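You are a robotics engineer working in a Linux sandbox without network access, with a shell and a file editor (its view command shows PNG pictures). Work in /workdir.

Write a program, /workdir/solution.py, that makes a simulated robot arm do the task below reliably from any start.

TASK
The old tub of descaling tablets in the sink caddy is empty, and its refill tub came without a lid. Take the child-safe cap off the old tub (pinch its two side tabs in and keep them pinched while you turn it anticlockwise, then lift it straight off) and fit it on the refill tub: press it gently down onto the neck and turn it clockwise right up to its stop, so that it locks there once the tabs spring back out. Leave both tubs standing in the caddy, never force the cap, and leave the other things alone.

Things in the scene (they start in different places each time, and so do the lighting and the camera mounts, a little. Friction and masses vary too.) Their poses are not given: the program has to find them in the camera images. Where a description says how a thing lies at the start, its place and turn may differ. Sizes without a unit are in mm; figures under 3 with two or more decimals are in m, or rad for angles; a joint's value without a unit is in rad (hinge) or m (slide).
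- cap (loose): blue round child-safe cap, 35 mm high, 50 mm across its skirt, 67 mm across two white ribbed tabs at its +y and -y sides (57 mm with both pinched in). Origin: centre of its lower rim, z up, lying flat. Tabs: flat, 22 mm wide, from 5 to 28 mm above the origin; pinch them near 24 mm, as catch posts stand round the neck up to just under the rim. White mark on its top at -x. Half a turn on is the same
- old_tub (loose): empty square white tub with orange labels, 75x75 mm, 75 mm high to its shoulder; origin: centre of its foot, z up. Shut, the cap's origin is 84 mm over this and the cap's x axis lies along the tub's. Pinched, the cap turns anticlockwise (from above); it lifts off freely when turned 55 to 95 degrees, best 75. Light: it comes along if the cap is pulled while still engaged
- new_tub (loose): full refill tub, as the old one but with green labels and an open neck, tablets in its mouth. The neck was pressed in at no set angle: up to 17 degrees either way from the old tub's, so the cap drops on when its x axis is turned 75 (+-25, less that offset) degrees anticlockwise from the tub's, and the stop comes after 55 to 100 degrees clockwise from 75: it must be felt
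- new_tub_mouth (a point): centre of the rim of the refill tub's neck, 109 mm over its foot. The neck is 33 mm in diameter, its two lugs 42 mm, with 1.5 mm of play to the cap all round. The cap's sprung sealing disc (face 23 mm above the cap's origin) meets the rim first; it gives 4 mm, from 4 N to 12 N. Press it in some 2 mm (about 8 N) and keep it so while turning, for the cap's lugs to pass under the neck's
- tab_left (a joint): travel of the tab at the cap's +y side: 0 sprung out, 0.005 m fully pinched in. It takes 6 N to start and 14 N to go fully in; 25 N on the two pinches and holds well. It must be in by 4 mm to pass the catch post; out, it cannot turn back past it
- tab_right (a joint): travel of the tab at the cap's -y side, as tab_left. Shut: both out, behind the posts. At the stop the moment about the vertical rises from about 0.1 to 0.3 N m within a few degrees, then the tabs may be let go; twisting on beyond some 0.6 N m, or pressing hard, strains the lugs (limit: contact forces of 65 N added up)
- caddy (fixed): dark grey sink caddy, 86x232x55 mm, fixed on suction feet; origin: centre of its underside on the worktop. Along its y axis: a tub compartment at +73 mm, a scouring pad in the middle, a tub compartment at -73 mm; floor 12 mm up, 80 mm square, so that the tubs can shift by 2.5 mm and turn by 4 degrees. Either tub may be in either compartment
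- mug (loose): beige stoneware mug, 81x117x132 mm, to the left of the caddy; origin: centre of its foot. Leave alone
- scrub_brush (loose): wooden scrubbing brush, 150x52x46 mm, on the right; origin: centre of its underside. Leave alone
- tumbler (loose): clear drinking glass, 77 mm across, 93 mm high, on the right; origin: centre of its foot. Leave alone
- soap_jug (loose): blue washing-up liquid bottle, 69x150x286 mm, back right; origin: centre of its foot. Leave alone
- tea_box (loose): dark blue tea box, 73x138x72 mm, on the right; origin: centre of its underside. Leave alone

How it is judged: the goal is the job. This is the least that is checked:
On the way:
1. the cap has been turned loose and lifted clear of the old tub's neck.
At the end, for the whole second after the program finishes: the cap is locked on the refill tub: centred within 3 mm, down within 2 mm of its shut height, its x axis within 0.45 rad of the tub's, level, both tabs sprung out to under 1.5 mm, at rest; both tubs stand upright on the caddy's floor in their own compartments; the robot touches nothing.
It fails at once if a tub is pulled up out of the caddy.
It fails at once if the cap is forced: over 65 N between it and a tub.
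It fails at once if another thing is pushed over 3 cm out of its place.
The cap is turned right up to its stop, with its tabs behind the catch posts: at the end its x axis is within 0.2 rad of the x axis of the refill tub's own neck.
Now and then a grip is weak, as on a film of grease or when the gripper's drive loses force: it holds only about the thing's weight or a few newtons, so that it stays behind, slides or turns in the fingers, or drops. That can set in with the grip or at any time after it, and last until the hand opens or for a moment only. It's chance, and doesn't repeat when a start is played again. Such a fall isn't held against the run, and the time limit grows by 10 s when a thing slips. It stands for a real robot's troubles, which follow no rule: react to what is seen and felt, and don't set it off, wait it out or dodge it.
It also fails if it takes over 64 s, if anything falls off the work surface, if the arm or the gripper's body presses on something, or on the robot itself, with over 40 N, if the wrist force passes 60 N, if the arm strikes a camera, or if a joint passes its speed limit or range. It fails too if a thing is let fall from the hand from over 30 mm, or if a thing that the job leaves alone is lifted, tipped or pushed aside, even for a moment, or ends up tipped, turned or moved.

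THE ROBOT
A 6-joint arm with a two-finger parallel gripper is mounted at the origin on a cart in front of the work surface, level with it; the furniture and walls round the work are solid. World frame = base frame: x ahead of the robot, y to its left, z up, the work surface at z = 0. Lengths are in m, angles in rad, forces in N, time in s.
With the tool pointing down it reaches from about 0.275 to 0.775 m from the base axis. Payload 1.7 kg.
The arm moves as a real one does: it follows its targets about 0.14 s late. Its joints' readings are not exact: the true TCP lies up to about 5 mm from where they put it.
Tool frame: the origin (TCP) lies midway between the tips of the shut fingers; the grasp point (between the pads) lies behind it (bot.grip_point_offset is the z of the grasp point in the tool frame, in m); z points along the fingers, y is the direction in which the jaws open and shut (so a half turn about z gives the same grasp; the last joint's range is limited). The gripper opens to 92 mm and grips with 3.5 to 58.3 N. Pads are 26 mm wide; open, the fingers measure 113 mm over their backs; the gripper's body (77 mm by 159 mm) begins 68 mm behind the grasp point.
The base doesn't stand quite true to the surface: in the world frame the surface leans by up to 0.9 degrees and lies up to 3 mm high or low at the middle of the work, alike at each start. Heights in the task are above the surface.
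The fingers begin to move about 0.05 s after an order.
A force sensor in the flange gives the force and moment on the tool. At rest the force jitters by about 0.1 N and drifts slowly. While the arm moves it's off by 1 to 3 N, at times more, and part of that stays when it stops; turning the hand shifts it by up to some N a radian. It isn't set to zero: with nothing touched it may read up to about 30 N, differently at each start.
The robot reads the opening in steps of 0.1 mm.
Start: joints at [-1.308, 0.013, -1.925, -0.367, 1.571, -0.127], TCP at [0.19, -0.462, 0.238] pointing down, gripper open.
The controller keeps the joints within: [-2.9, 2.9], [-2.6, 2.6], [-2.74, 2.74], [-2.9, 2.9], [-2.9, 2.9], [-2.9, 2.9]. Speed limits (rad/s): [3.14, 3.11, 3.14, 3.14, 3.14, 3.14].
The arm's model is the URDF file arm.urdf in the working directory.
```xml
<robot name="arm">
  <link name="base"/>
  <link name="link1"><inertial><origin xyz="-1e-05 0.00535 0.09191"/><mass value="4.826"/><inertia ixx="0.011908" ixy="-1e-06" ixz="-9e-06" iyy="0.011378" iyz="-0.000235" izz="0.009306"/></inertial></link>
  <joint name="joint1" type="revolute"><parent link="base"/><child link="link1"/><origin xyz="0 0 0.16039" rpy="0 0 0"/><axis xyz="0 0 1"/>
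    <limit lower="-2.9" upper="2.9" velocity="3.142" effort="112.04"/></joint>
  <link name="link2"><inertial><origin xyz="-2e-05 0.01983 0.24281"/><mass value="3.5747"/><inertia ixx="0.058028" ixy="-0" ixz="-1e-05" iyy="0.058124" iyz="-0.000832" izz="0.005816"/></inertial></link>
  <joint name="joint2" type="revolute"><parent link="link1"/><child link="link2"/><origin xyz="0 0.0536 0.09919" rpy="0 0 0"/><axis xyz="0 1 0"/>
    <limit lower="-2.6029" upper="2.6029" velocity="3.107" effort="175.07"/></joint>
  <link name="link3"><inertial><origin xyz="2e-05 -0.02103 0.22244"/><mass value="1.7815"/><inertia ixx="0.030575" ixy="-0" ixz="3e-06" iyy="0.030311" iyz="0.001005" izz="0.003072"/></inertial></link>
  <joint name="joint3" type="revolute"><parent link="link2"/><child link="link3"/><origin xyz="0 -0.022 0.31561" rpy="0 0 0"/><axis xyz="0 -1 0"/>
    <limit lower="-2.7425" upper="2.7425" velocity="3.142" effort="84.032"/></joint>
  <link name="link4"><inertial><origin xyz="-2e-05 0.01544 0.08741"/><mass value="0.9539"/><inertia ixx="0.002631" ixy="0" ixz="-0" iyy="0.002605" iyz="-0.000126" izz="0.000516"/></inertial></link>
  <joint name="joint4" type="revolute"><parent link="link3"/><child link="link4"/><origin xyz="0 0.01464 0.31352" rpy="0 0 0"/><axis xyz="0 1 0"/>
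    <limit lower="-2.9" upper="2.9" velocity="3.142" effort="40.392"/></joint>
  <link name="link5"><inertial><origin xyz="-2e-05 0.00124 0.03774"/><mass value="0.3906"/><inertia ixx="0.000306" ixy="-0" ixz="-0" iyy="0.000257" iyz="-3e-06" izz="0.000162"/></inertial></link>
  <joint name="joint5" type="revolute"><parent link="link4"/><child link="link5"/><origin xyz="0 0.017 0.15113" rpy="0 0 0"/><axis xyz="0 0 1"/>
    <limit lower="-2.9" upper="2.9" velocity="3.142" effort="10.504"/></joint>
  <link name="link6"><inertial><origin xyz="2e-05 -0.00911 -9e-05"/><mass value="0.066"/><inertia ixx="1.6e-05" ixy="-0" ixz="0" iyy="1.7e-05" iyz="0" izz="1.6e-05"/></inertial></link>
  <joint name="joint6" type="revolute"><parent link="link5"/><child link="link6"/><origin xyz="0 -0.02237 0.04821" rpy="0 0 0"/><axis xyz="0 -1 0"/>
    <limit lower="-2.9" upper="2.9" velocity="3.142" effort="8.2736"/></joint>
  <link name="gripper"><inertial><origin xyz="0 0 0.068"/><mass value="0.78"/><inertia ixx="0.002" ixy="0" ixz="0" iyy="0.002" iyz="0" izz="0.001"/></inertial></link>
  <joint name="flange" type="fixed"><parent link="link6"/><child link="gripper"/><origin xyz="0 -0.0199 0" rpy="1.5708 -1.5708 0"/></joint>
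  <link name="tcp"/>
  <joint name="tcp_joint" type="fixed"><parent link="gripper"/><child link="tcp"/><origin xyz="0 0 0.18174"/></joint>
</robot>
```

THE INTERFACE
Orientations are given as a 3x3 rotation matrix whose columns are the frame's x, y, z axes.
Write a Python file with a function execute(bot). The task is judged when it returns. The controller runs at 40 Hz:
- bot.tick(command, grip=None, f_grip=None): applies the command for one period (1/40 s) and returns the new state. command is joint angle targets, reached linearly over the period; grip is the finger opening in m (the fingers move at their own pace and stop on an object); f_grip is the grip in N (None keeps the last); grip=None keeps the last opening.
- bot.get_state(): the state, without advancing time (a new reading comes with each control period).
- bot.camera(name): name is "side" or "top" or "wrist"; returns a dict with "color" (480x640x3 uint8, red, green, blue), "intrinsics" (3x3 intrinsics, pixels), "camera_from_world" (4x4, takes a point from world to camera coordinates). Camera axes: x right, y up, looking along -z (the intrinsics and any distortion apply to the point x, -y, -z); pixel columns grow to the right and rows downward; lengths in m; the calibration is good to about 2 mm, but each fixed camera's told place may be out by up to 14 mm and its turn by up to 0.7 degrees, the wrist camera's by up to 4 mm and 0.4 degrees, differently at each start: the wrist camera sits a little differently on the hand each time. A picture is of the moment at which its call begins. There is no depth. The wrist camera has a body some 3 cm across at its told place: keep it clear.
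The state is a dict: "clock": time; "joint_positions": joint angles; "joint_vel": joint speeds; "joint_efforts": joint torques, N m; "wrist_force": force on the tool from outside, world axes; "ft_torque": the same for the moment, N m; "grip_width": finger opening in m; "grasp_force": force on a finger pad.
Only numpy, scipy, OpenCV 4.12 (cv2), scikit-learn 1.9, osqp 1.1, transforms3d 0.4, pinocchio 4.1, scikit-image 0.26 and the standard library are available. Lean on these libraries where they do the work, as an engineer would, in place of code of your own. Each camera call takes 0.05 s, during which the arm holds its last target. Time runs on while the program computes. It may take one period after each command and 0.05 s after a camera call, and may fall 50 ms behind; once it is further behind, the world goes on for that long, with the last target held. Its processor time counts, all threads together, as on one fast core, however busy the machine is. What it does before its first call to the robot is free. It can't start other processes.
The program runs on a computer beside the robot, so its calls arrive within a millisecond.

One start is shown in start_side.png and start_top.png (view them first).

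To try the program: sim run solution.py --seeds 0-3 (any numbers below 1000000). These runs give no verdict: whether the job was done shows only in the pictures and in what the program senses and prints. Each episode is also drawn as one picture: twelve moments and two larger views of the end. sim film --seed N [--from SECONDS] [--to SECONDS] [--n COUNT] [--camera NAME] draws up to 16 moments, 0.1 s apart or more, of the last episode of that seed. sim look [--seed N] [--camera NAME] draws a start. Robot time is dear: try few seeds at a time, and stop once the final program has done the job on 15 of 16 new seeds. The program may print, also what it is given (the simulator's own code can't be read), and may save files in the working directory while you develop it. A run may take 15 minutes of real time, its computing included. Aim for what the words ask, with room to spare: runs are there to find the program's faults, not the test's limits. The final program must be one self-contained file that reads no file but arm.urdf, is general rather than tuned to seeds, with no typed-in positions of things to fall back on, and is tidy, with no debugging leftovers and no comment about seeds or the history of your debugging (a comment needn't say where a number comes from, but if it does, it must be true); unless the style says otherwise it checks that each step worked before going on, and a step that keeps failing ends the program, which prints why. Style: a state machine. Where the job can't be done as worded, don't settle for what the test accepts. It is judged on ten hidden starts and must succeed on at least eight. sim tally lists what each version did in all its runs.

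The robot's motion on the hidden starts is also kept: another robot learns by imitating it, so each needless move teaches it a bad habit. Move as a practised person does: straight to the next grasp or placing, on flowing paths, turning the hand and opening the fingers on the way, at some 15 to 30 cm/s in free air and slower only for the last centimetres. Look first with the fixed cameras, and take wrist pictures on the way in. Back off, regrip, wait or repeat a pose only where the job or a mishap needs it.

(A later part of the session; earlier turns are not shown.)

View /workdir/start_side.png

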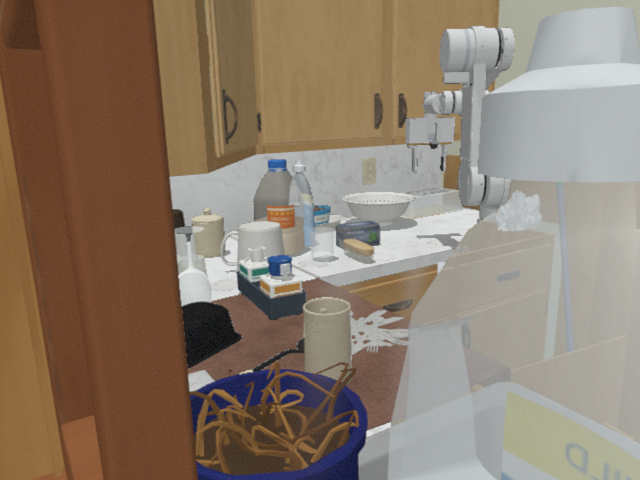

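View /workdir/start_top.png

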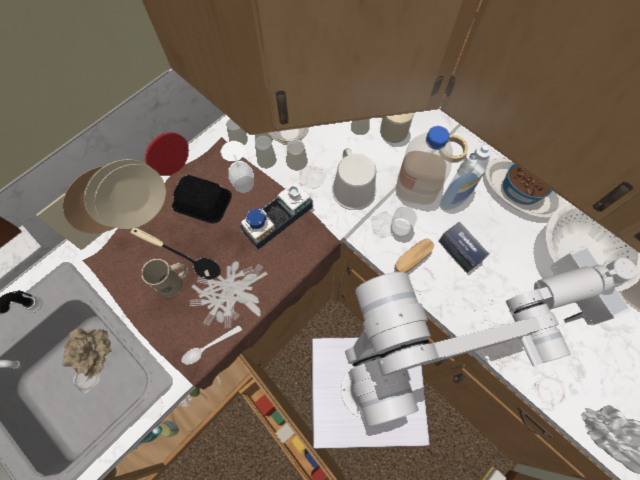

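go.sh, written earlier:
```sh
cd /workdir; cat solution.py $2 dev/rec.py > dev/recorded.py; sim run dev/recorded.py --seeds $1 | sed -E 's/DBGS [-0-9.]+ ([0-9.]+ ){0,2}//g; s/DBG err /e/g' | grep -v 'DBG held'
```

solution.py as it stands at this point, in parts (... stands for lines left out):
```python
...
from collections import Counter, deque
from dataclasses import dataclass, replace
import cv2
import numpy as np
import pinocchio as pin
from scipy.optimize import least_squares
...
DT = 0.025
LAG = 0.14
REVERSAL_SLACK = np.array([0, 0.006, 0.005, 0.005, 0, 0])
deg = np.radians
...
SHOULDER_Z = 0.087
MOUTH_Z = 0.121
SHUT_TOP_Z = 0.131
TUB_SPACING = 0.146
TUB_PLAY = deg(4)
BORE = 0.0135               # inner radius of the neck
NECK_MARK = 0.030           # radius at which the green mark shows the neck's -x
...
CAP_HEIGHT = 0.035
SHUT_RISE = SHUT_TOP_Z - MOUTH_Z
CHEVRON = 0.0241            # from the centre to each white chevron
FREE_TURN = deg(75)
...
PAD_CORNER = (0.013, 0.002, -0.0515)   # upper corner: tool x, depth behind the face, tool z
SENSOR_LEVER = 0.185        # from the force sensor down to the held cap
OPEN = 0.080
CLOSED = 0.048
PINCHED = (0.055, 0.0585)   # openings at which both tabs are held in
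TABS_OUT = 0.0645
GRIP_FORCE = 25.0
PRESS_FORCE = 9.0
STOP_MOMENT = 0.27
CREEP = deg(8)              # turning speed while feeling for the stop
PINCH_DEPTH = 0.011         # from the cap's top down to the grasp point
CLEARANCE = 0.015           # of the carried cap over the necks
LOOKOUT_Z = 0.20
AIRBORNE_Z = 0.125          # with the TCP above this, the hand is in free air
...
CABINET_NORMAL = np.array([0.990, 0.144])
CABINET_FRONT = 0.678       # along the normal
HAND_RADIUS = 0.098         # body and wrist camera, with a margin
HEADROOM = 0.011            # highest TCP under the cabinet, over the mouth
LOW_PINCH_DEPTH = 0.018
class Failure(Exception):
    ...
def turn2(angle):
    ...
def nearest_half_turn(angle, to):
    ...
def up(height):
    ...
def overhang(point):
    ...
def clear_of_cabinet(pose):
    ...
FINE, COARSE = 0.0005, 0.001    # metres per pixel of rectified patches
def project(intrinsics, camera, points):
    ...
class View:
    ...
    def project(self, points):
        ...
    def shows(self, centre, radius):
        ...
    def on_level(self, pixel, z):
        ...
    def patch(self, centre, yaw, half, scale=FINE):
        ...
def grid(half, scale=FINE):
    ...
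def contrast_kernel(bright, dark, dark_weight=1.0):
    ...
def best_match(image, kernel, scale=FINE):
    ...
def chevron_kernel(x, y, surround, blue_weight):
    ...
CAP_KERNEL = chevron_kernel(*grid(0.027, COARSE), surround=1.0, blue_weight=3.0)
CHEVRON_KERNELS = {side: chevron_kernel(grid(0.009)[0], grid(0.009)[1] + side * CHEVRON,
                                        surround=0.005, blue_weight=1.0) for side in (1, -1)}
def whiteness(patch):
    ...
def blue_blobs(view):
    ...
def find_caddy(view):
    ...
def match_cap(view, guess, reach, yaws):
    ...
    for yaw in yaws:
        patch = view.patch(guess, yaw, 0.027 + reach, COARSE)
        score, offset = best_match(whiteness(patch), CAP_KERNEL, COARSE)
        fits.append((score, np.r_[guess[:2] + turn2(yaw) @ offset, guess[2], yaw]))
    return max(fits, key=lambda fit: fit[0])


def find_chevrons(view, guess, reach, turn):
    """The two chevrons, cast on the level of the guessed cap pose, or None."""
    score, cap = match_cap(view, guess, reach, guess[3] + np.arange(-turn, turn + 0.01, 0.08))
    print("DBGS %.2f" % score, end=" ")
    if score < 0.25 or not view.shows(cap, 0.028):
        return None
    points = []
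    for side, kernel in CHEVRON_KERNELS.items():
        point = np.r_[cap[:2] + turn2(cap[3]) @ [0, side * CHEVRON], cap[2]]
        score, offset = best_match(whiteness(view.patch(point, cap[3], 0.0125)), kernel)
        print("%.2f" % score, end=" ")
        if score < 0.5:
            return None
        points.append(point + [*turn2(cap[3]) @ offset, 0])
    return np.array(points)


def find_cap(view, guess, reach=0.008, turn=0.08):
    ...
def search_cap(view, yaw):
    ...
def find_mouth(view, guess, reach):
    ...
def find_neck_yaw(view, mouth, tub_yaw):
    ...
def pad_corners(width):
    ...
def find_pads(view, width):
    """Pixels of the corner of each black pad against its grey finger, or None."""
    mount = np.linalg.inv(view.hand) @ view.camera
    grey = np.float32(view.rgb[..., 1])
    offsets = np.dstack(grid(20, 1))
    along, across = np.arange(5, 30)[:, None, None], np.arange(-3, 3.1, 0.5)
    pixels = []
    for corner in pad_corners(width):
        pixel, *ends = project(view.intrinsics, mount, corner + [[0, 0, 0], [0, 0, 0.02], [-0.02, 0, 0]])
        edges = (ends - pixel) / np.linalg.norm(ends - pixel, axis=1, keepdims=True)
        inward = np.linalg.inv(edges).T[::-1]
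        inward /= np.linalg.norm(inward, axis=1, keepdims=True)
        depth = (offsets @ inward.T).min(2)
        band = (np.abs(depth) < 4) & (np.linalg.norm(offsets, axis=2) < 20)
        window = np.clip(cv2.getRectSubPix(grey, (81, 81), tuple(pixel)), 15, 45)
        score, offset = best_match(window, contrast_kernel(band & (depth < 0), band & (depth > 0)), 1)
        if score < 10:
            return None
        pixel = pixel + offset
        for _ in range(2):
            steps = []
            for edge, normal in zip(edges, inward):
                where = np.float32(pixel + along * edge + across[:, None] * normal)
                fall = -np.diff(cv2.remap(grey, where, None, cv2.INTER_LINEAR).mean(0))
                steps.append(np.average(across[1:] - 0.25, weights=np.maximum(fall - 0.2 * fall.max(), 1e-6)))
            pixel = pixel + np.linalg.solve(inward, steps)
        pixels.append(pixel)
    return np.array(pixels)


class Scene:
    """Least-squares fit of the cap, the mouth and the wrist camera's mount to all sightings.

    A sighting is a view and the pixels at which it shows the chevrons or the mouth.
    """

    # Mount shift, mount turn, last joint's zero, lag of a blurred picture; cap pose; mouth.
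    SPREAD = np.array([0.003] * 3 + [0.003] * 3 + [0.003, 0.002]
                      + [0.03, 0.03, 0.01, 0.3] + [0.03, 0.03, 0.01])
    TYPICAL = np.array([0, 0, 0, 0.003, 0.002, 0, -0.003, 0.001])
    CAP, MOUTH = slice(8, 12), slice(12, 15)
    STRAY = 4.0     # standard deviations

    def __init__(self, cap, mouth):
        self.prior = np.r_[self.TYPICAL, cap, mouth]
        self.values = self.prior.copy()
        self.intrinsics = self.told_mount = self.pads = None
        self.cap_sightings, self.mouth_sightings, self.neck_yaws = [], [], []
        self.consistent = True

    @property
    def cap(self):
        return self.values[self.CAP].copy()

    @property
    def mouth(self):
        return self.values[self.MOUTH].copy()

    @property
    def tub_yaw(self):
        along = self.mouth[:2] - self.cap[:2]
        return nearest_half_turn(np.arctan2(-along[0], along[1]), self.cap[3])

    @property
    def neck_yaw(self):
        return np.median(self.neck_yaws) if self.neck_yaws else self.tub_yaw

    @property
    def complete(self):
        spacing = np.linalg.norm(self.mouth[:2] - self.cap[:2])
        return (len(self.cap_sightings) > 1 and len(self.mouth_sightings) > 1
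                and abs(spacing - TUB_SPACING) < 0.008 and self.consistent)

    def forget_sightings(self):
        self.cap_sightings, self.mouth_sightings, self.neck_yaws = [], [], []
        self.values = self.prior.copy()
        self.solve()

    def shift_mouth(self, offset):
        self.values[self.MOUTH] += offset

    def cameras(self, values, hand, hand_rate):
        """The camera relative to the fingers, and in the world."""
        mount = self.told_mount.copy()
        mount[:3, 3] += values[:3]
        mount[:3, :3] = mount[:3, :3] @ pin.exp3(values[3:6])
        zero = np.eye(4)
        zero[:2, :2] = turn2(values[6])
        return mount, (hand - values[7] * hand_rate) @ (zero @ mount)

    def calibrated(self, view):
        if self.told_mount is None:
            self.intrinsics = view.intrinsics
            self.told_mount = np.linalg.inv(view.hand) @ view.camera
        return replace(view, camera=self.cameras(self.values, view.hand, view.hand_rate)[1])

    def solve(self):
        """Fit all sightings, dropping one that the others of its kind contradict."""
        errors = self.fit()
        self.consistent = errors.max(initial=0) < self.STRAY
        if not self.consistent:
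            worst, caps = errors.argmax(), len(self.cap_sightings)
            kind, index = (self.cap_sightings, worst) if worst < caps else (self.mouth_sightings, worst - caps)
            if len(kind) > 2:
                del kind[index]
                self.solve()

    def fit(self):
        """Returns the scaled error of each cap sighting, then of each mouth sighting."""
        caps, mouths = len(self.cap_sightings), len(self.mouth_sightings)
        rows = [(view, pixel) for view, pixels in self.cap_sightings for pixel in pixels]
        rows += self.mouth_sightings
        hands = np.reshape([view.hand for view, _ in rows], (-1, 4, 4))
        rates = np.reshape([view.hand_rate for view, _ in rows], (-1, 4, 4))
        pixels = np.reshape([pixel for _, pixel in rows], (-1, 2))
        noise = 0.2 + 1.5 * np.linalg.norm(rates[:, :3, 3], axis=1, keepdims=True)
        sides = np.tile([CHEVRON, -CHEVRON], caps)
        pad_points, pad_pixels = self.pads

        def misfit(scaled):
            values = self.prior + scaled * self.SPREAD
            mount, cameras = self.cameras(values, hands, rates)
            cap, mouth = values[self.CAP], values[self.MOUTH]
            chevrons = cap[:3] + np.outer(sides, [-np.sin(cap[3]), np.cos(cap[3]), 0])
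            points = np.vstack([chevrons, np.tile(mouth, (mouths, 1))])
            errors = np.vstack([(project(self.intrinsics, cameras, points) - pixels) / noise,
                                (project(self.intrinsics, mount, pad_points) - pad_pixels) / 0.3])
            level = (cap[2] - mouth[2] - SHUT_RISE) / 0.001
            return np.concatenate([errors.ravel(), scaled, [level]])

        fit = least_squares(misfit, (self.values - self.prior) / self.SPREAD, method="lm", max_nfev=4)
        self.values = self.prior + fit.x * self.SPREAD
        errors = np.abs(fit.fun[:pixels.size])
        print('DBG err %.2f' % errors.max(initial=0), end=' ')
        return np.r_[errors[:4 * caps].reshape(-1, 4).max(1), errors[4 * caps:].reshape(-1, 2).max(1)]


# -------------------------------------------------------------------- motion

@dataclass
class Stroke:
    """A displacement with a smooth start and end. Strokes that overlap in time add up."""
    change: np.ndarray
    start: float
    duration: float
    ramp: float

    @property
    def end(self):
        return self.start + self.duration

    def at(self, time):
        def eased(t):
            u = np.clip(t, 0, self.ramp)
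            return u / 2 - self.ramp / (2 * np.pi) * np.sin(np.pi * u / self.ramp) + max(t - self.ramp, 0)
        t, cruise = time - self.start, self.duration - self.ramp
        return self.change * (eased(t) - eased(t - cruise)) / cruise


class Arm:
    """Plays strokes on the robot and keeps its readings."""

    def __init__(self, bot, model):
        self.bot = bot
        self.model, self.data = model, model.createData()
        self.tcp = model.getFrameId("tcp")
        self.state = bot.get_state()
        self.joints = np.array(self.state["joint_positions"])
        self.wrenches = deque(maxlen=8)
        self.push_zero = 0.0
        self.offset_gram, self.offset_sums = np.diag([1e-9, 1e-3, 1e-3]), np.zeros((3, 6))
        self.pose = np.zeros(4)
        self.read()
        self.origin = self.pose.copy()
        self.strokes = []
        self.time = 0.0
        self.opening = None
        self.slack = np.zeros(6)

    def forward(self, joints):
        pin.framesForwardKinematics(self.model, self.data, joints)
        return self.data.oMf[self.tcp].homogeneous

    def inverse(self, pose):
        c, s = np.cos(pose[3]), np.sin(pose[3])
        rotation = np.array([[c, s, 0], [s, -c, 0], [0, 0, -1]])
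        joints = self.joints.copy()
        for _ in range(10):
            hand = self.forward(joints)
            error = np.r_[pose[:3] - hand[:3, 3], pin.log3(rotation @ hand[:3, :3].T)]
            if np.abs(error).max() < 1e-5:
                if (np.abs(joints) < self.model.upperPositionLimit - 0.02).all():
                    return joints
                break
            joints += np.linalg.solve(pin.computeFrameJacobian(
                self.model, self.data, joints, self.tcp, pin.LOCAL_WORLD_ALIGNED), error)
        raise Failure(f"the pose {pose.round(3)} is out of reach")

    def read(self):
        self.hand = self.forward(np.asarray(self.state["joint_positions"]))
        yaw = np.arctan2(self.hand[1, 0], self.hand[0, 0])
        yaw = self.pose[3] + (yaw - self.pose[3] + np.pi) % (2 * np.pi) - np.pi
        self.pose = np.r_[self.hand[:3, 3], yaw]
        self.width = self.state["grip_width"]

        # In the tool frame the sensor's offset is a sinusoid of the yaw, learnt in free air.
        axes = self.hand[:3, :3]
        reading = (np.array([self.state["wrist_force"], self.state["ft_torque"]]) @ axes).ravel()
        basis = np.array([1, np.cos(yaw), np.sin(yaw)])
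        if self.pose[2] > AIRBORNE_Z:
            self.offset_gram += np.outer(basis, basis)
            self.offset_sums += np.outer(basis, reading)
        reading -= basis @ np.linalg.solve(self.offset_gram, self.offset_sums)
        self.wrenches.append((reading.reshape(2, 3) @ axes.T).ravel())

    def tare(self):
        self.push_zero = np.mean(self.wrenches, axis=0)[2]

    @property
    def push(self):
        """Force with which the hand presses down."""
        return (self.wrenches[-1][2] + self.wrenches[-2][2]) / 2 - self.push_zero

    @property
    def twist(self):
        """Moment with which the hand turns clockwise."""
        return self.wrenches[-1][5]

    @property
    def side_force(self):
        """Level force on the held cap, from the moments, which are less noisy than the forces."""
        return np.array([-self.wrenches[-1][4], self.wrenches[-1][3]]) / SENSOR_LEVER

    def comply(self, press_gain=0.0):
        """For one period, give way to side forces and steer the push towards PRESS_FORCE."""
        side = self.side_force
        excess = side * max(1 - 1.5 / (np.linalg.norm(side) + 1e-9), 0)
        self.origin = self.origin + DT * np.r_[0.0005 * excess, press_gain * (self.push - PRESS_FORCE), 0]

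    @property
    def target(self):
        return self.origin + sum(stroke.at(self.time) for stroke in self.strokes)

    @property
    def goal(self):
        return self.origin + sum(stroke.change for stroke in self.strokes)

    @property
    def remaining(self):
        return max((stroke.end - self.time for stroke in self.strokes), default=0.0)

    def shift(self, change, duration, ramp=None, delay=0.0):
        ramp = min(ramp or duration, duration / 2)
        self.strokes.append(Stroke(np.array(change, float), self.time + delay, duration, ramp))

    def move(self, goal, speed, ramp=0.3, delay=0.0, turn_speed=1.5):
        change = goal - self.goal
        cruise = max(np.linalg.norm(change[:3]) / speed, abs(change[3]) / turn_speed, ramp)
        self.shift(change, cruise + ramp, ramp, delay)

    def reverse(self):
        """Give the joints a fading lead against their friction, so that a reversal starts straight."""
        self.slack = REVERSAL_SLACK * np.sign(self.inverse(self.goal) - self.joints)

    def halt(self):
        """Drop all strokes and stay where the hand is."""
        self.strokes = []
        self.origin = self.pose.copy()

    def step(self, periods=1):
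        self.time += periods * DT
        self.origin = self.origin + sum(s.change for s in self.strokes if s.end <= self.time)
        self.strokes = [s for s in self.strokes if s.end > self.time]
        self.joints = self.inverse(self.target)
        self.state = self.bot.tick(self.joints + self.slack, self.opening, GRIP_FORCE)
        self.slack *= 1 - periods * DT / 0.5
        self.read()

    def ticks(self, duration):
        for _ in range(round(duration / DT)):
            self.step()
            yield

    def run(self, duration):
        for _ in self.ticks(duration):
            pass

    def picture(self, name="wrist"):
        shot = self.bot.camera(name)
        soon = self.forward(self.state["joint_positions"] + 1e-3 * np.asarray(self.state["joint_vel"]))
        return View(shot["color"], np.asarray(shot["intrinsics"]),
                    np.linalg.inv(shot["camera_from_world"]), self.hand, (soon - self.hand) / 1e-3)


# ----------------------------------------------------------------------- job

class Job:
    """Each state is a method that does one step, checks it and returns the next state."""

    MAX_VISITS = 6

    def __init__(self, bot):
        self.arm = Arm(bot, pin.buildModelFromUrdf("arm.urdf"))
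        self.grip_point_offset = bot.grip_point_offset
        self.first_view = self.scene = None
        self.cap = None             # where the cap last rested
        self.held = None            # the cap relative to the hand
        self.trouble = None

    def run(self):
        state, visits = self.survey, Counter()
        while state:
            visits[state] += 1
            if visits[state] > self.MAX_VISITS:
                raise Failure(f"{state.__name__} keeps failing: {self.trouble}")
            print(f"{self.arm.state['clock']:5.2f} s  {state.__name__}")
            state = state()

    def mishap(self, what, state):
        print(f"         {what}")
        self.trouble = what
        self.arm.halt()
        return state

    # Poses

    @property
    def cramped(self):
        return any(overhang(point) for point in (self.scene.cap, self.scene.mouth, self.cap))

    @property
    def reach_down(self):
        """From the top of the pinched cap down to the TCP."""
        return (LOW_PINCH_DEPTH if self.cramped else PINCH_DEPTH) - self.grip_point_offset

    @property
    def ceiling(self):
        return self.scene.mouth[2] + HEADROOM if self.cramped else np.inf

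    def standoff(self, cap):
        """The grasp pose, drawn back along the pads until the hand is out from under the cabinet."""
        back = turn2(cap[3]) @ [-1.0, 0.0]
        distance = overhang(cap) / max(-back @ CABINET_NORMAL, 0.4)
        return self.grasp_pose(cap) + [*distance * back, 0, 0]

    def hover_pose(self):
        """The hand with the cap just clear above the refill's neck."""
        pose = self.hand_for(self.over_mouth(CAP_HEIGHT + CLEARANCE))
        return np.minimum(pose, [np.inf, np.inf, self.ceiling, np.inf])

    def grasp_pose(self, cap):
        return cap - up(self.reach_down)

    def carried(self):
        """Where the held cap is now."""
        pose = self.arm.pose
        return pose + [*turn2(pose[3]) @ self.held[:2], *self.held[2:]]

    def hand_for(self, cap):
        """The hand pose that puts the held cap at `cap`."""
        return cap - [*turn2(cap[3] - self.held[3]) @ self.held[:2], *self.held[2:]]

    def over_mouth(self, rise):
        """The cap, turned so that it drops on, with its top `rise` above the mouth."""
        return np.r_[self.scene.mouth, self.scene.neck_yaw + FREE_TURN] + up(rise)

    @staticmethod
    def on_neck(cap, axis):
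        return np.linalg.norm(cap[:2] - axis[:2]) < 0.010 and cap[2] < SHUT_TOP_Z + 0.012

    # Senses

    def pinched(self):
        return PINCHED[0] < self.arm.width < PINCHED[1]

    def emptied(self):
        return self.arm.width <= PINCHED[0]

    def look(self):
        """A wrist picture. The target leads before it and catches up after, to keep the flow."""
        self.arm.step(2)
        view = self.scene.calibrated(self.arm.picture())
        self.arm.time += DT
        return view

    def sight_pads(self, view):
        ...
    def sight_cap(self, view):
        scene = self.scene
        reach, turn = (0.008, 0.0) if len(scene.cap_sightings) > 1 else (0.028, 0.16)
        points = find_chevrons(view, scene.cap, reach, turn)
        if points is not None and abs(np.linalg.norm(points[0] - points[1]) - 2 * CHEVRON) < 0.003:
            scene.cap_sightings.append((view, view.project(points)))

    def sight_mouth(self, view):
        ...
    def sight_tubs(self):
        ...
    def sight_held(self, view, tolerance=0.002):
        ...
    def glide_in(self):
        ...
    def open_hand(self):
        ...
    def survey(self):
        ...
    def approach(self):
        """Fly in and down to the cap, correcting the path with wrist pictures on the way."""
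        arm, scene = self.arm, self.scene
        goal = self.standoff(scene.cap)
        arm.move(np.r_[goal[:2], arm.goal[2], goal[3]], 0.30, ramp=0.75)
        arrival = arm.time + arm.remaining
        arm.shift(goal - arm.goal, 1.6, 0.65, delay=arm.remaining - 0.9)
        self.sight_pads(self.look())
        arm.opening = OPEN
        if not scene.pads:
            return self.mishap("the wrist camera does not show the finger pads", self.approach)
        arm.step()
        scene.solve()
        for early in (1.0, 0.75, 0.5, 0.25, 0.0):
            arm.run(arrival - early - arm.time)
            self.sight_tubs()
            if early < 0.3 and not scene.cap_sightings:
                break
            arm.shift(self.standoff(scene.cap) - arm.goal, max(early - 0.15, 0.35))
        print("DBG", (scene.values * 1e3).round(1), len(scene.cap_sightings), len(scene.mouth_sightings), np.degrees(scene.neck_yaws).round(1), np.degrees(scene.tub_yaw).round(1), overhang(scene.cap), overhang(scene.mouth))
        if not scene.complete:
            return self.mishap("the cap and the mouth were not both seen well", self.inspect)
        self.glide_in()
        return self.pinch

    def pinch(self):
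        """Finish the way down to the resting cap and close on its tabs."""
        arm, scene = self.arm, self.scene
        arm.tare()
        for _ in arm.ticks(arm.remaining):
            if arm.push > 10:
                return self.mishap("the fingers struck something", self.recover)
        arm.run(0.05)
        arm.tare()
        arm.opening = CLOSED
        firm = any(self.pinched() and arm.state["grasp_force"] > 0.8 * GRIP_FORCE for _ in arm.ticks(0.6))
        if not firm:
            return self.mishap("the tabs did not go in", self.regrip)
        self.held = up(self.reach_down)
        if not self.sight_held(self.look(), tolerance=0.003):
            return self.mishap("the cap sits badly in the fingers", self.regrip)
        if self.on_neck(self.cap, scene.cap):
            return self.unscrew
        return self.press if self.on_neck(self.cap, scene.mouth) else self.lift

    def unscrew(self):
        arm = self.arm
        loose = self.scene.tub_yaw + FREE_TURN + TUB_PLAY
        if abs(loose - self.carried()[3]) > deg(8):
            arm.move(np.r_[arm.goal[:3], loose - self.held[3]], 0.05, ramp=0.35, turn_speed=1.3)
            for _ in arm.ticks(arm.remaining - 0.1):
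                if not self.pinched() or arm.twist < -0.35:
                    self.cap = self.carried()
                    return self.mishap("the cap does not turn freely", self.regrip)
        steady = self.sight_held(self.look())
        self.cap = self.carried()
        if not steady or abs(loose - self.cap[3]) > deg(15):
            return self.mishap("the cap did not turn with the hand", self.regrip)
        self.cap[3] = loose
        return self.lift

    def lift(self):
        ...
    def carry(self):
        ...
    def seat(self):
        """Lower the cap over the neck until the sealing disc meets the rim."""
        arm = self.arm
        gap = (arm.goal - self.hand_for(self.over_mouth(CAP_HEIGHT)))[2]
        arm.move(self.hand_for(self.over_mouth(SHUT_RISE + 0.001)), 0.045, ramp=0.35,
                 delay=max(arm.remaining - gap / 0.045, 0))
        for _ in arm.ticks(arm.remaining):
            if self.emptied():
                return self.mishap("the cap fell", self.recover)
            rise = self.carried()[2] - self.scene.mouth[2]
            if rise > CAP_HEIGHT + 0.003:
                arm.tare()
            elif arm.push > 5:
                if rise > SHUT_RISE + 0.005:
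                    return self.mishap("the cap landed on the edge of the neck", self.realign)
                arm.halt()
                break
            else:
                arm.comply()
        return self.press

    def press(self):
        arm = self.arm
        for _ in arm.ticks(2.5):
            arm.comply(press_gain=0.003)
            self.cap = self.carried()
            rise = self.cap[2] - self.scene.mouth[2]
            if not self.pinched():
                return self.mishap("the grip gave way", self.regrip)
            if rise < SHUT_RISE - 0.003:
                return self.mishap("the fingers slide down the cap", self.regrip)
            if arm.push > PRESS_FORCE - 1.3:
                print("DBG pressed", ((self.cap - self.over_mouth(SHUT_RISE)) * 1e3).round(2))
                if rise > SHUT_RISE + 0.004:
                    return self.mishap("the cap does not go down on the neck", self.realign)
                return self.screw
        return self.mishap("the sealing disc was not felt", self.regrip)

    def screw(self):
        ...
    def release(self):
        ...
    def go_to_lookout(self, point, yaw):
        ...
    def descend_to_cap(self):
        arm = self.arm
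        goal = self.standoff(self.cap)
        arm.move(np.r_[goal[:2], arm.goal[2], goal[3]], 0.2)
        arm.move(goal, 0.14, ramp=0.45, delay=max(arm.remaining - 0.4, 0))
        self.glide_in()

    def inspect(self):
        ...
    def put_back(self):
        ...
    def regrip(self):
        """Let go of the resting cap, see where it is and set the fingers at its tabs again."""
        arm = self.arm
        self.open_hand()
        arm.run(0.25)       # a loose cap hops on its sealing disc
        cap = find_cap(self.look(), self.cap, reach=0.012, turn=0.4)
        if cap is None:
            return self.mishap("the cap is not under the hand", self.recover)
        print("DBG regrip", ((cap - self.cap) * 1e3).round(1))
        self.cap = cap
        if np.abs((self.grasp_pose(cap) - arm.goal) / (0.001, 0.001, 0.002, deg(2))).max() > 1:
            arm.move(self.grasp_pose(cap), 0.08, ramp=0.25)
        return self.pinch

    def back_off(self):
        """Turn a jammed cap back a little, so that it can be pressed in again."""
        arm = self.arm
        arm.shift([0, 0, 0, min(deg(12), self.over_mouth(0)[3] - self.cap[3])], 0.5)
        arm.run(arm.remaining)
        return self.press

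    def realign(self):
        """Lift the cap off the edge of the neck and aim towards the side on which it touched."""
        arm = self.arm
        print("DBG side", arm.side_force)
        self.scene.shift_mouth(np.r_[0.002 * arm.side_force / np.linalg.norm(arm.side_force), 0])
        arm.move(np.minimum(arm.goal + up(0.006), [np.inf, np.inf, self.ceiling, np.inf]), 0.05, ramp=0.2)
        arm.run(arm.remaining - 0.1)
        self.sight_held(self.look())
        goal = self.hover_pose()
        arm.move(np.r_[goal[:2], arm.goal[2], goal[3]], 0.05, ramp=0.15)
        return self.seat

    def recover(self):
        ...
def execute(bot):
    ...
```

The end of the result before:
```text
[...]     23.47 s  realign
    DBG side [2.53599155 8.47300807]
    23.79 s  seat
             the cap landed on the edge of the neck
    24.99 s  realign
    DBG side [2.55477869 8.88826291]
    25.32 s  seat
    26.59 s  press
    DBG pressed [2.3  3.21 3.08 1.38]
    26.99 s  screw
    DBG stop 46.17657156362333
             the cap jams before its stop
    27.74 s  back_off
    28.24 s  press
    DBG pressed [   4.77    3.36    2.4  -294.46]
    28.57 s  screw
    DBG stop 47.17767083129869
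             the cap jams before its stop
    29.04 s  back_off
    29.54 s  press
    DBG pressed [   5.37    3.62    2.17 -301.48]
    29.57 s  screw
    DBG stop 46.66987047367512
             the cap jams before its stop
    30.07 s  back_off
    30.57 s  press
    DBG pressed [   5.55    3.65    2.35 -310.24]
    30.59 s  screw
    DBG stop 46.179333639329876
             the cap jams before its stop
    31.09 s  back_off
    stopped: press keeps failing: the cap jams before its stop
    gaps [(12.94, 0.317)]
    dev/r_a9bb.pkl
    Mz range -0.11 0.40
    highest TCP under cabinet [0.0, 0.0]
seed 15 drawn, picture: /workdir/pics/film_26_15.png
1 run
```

```bash
cd /workdir; python - <<'E'
import pickle,cv2,numpy as np
R=[]
for g,idx in(('0940',(3,4,5,6)),('a9bb',(3,4,5,6))):
    S=pickle.load(open('dev/r_%s.pkl'%g,'rb'))['shots'];R.append(np.hstack([S[i]['color'][:400,:,::-1] for i in idx[1:]]))
L=[]
for g in('0940','23cf','f5b0'):
    S=[s for s in pickle.load(open('dev/r_%s.pkl'%g,'rb'))['shots'] if s['name']=='wrist'];L.append(S[-1]['color'][:400,:,::-1])
R.append(np.hstack(L));S=[s for s in pickle.load(open('dev/r_a9bb.pkl','rb'))['shots'] if s['s']['clock']>12];R.append(np.hstack([S[i]['color'][:400,:,::-1] for i in(0,1,2)]))
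cv2.imwrite('dev/c.png',np.vstack(R))
E
python dev/bench.py 0940 a9bb
```

View /workdir/dev/c.png

```text
0940 ----MMM----    rx 2.6 -> 2.9 lag 8.9 [510.2 219.2 122.3] [ 0.4 -1.  -1.1] [40.2 38.9 40.1]
a9bb ----MMM----    rx 2.3 -> 0.6 lag 9.8 [464.3 179.3 121.1] [-0.1  1.1  0.1] [15.6 13.2 14.7]
```

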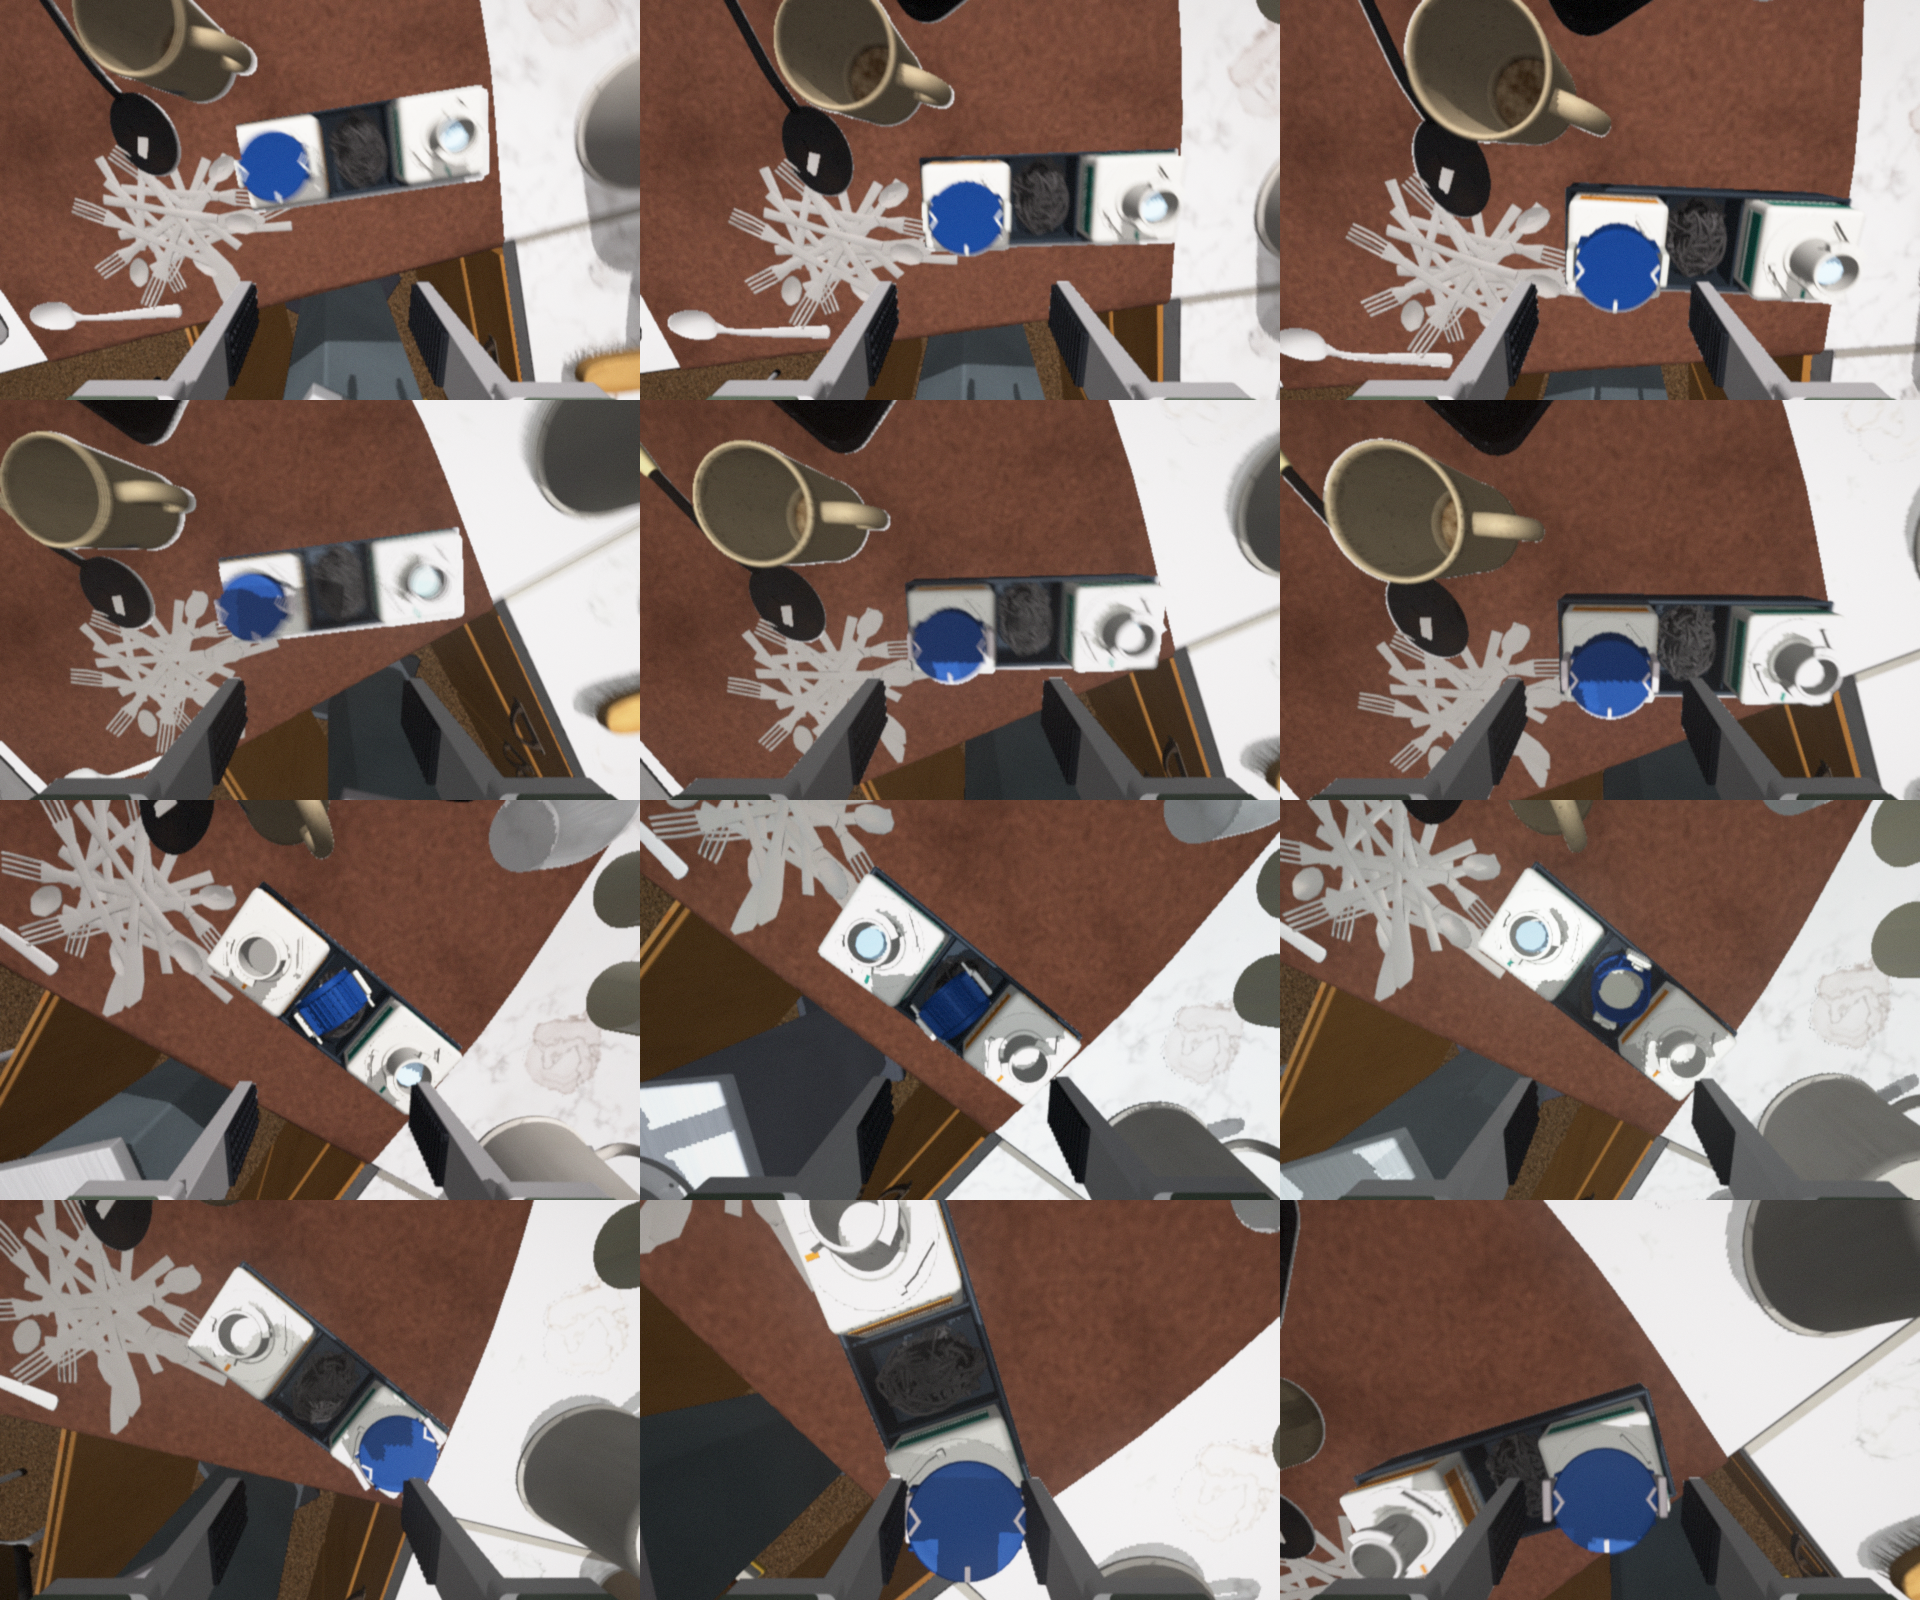

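```bash
cd /workdir; python - <<'E'
s=open('solution.py').read()
def rep(a,b):
    global s
    assert s.count(a)==1,(s.count(a),a);s=s.replace(a,b)
def between(a,b,new):
    global s
    i=s.index(a);j=s.index(b,i);s=s[:i]+new+s[j:]
rep("[0.003, 0.002]\n","[0.003, 0.005]\n");rep("-0.003, 0.001])","-0.003, 0.004])")
rep("noise = 0.2 + 1.5 * np.linalg.norm(rates[:, :3, 3], axis=1, keepdims=True)","speeds = np.linalg.norm(rates[:, :3, 3], axis=1, keepdims=True)\n        noise = 0.2 + speeds * (1.2 + 350 * abs(self.values[7]))      # pixels")
rep("def find_chevrons(view, guess, reach, turn):","def find_chevrons(view, guess, reach, turn, contrast=0.5):")
rep("if score < 0.25 or not view.shows(cap","if score < contrast - 0.25 or not view.shows(cap");rep("        if score < 0.5:","        if score < contrast:")
rep("find_chevrons(view, scene.cap, reach, turn)","find_chevrons(view, scene.cap, reach, turn, contrast=0.3)")
between("        for early in (1.0","    def unscrew",'''        for early in (0.8, 0.5, 0.25, 0.0):
            arm.run(arrival - early - arm.time)
            self.sight_tubs()
            arm.shift(self.standoff(self.cap) - arm.goal, max(early - 0.15, 0.35))
        if not scene.cap_sightings or not scene.consistent:
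            return self.mishap("the wrist camera does not show the cap clearly", self.inspect)
        return self.close_in

    def close_in(self):
        """The slow end of the approach, which gives the sharpest pictures of the mouth."""
        arm, scene = self.arm, self.scene
        self.glide_in()
        arm.tare()
        for correct in (True, False):
            if self.strikes(0.1):
                return self.mishap("the fingers struck something", self.inspect)
            self.sight_tubs()
            if correct:
                arm.shift(self.grasp_pose(self.cap) - arm.goal, max(arm.remaining, 0.3))
        print("DBG", (scene.values * 1e3).round(1), len(scene.cap_sightings), len(scene.mouth_sightings), np.degrees(scene.neck_yaws).round(1), np.degrees(scene.tub_yaw).round(1), round(overhang(scene.cap),3), round(overhang(scene.mouth),3))
        if not scene.complete:
            return self.mishap("the cap and the mouth were not both seen well", self.inspect)
        return self.pinch

    def pinch(self):
        """Finish the way to the resting cap and close on its tabs."""
        arm, scene = self.arm, self.scene
        if self.strikes(arm.remaining + 0.05):
            return self.mishap("the fingers struck something", self.recover)
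        arm.tare()
        arm.opening = CLOSED
        firm = any(self.pinched() and arm.state["grasp_force"] > 0.8 * GRIP_FORCE for _ in arm.ticks(0.6))
        if not firm:
            return self.mishap("the tabs did not go in", self.regrip)
        self.held = up(self.reach_down)
        if not self.sight_held(self.look(), tolerance=0.003):
            return self.mishap("the cap sits badly in the fingers", self.regrip)

        if np.linalg.norm(self.cap[:2] - scene.cap[:2]) < ON_NECK:
            return self.unscrew
        off = self.cap - self.over_mouth(SHUT_RISE)
        if np.linalg.norm(off[:2]) < 0.0045 and off[2] < 0.0045:
            return self.press
        if np.linalg.norm(off[:2]) < ON_NECK and abs(off[3]) > deg(15):
            return self.mishap("the cap is caught askew on the refill's neck", self.back_off)
        return self.lift

''')
between("    @staticmethod\n    def on_neck","    # Senses","")
rep("BORE =","ON_NECK = 0.015             # a cap this close to a neck's axis may be engaged\nBORE =")
rep('''    def look(self):''','''    def strikes(self, duration):
        """Let the empty hand move on; True if it meets something."""
        return any(self.arm.push > 8 for _ in self.arm.ticks(duration))

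    def look(self):''')
rep('"the cap does not go down on the neck", self.realign','"the cap does not go down on the neck", self.back_off')
between("    def back_off","    def realign",'''    def back_off(self):
        """Turn a jammed cap back to where it is free, to let it settle on the neck."""
        arm = self.arm
        arm.move(np.r_[arm.goal[:3], self.hover_pose()[3]], 0.05, turn_speed=0.8)
        if any(abs(arm.twist) > 0.35 and arm.remaining < span - 0.4
               for span in [arm.remaining] for _ in arm.ticks(span)):
            arm.halt()
        self.cap = self.carried()
        return self.regrip

''')
rep('''        if any(abs(arm.twist) > 0.35 and arm.remaining < span - 0.4
               for span in [arm.remaining] for _ in arm.ticks(span)):
''','''        if any(arm.twist < -0.35 for _ in arm.ticks(arm.remaining)):
''')
rep('''        arm.move(goal, 0.14, ramp=0.45, delay=max(arm.remaining - 0.4, 0))
        self.glide_in()
''','''        arm.move(goal, 0.12, ramp=0.5, delay=max(arm.remaining - 0.4, 0))
        self.glide_in()
        arm.tare()
''')
rep('''            return self.mishap("the cap is not under the hand", self.recover)
''','''            return self.mishap("the cap is not under the hand", self.recover)
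        arm.tare()
''')
rep('''        for _ in arm.ticks(arm.remaining):
            if self.emptied():
                return self.mishap("the cap fell", self.recover)
            rise''','''        for _ in arm.ticks(arm.remaining):
            if self.emptied():
                return self.mishap("the cap fell", self.recover)
            rise''')
open('solution.py','w').write(s)
E
python dev/bench.py 0940 a9bb 8c88 1c13; sh dev/go.sh 11; sh dev/go.sh 15-19
```

```text
0940 ----MMM----    rx 3.1 -> 3.1 lag 9.5 [510.2 219.3 122.3] [ 0.5 -1.5 -1.6] [39.9 39.  40.2]
1c13 --mMMMM----    rx 3.2 -> 5.0 lag -0.5 [586.  234.2 122.2] [ 0.2 -1.1 -0.8] [75.5 75.4 74.7 75.8]
8c88 -MMMM----      rx 2.4 -> 2.4 lag 4.6 [569.3 156.9 121.2] [-0. -0. -0.] [59.9 59.6 60.4 60.5]
8c88a -MMMmM----     rx 2.3 -> 1.6 lag 3.5 [569.  157.  121.3] [ 0.1  0.1 -0. ] [59.6 59.8 60.5 59.9]
a9bb ----MMM----    rx 2.9 -> 2.6 lag 11.7 [464.5 179.6 121.4] [-0.5  0.2 -0.7] [15.5 13.  14.7]
seed 11: ran (15.4 s)
  peaks (forces smoothed over 0.04 s; joint_speed as a share of its limit): {'wrist_N': 14.7, 'joint_speed': 0.41}
  printed:
     0.00 s  survey
     0.00 s  approach
    e0.00 e0.00 e0.61 e1.84 e1.45  3.67 s  close_in
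    e1.55 e1.52 DBG [  3.3  -1.1  -2.3   2.6   4.5   2.5  -3.5   7.8 418.5 333.6 131.5 647.4 510.1 218.6 121.5] 5 2 [40.  40.9] 38.5 0.0 0.0
     4.12 s  pinch
     4.53 s  unscrew
     5.92 s  lift
     6.58 s  carry
    e1.57 DBG [  3.3  -1.1  -2.3   2.6   4.6   2.5  -3.5   7.8 418.5 333.6 131.5 647.5 510.1 218.6 121.5] 2 [40.  40.9]
     7.25 s  seat
             the cap landed on the edge of the neck
     8.30 s  realign
    DBG side [-7.1816566   0.73345323]
     8.62 s  seat
     9.85 s  press
    DBG pressed [ 1.12  0.03  0.86 -0.17]
    10.15 s  screw
    DBG stop -4.4242100277579395
    12.82 s  release
    DBG followed 0.066924
    DBG end [  1.54806615   0.51460801  10.85885668 -66.83691235] 0.5947370344759323
    the cap is locked on the refill tub
    gaps []
    dev/r_0940.pkl
    Mz range -0.03 0.28
    highest TCP under cabinet [0.0, 0.0]
seed 11 drawn, picture: /workdir/pics/film_27_11.png
1 run
seed 15: ran (14.4 s)
  peaks (forces smoothed over 0.04 s; joint_speed as a share of its limit): {'wrist_N': 10.72, 'joint_speed': 0.41}
  printed:
     0.00 s  survey
     0.00 s  approach
    e0.00 e0.00 e0.00 e0.20 e1.13  3.65 s  close_in
    e0.98 e0.92 DBG [ -0.4   3.    1.5   3.5   0.3  -3.3  -3.1   9.4 412.3 314.1 131.7 364.9 464.3 180.5 122. ] 4 3 [15.5 16.4 15.7] 21.3 0.0 0.0
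     4.10 s  pinch
     4.50 s  unscrew
     5.90 s  lift
     6.55 s  carry
    e0.89 DBG [ -0.4   3.    1.5   3.4   0.3  -3.3  -3.1   9.2 412.3 314.1 131.7 364.8 464.3 180.5 122. ] 3 [15.5 16.4 15.7]
     7.20 s  seat
     8.50 s  press
    DBG pressed [ 0.81  0.26 -0.16  0.07]
     8.82 s  screw
    DBG stop -7.01732183314941
    11.82 s  release
    DBG followed 0.066924
    DBG end [   1.8320483    -1.41110637   10.50148203 -106.07506313] 0.9396684041916344
    the cap is locked on the refill tub
    gaps []
    dev/r_a9bb.pkl
    Mz range -0.04 0.28
    highest TCP under cabinet [0.0, 0.0]
seed 16: ran (13.32 s)
  peaks (forces smoothed over 0.04 s; joint_speed as a share of its limit): {'wrist_N': 11.34, 'joint_speed': 0.41}
  printed:
     0.00 s  survey
     0.00 s  approach
    e0.00 e0.01 e0.25 e0.32 e0.35  3.33 s  close_in
    e0.43 e0.41 DBG [  1.9   0.6   1.    4.5   4.4   2.1  -3.   -1.1 495.2 207.  131.9 711.7 403.7 317.9 121.4] 6 5 [26.9 27.4 27.6 27.2 27. ] 39.5 0.0 0.0
     3.77 s  pinch
     4.17 s  unscrew
     5.55 s  lift
     6.20 s  carry
    e0.41 DBG [  1.9   0.6   1.    4.4   4.5   2.1  -3.   -1.  495.1 206.9 131.9 711.8 403.6 317.9 121.3] 6 [26.9 27.4 27.6 27.2 27.  28.9]
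     6.85 s  seat
     8.15 s  press
    DBG pressed [ 0.82  0.51 -0.16  0.03]
     8.50 s  screw
    DBG stop -1.0522612329425727
    10.75 s  release
    DBG followed 0.066924
    DBG end [ 0.81446556  0.08029795 10.68119213 -4.23994357] 0.8093303612744966
    the cap is locked on the refill tub
    gaps []
    dev/r_40dd.pkl
    Mz range -0.04 0.28
    highest TCP under cabinet [0.0, 0.0]
seed 17: ran (14.22 s)
  peaks (forces smoothed over 0.04 s; joint_speed as a share of its limit): {'wrist_N': 9.55, 'joint_speed': 0.41}
  printed:
     0.00 s  survey
     0.00 s  approach
    e0.00 e0.01 e0.38 e0.46 e0.52  3.62 s  close_in
    e0.69 e0.57 DBG [ -1.6   0.7   1.5   1.5   5.3   2.8  -5.8  -1.5 480.9 294.3 132.  602.7 564.4 174.  122.1] 6 5 [38.5 39.2 39.7 40.  40.4] 34.8 0.0 0.004
     4.08 s  pinch
     4.47 s  unscrew
     5.88 s  lift
     6.55 s  carry
    e0.57 DBG [ -1.6   0.7   1.5   1.5   5.2   2.8  -5.7  -1.6 480.9 294.3 132.  602.7 564.4 173.9 122.1] 5 [38.5 39.2 39.7 40.  40.4]
     7.35 s  seat
     8.68 s  press
    DBG pressed [0.9  0.15 0.26 0.02]
     9.00 s  screw
    DBG stop -4.125931387867094
    11.65 s  release
    DBG followed 0.067067
    DBG end [  1.42827205   0.33469731  10.70392607 -54.44909506] 1.006228042743102
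    the cap is locked on the refill tub
    gaps []
    dev/r_50b0.pkl
    Mz range -0.05 0.27
    highest TCP under cabinet [0.1345, 0.0]
seed 18: ran (14.3 s)
  peaks (forces smoothed over 0.04 s; joint_speed as a share of its limit): {'wrist_N': 11.73, 'joint_speed': 0.41}
  printed:
     0.00 s  survey
     0.00 s  approach
    e0.00 e0.18 e0.55 e0.87 e0.94  3.73 s  close_in
    e1.00 e1.07 DBG [  2.5  -0.7   1.6   3.2   4.2   3.1  -4.    5.3 431.  335.6 131.8 820.2 537.1 235.  122.2] 6 4 [55.3 54.6 55.1 55.1] 46.5 0.0 0.0
     4.17 s  pinch
     4.58 s  unscrew
     5.95 s  lift
     6.60 s  carry
    e1.09 DBG [  2.5  -0.7   1.6   3.2   4.2   3.1  -4.    5.3 431.  335.6 131.8 820.3 537.1 235.  122.3] 4 [55.3 54.6 55.1 55.1]
     7.25 s  seat
     8.57 s  press
    DBG pressed [ 0.92  0.27 -0.23  0.01]
     8.93 s  screw
    DBG stop -5.328387461749858
    11.72 s  release
    DBG followed 0.066924
    DBG end [  1.75794345   0.08964772  10.18817726 -68.61754894] 1.3968915070951056
    the cap is locked on the refill tub
    gaps []
    dev/r_fcee.pkl
    Mz range -0.05 0.29
    highest TCP under cabinet [0.0, 0.0]
seed 19: ran (1.8 s)
  peaks (forces smoothed over 0.04 s; joint_speed as a share of its limit): {'wrist_N': 0.04, 'joint_speed': 0.0}
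  printed:
     0.00 s  survey
     0.00 s  approach
             the wrist camera does not show the finger pads
     0.07 s  approach
             the wrist camera does not show the finger pads
     0.15 s  approach
             the wrist camera does not show the finger pads
     0.23 s  approach
             the wrist camera does not show the finger pads
     0.30 s  approach
             the wrist camera does not show the finger pads
     0.38 s  approach
             the wrist camera does not show the finger pads
    stopped: approach keeps failing: the wrist camera does not show the finger pads
    gaps []
    dev/r_6de1.pkl
    Mz range -0.00 0.00
    highest TCP under cabinet [0.0, 0.0]
seed 15 drawn, picture: /workdir/pics/film_32_15.png
seed 16 drawn, picture: /workdir/pics/film_32_16.png
seed 17 drawn, picture: /workdir/pics/film_32_17.png
seed 18 drawn, picture: /workdir/pics/film_32_18.png
seed 19 drawn, picture: /workdir/pics/film_32_19.png
5 run
```

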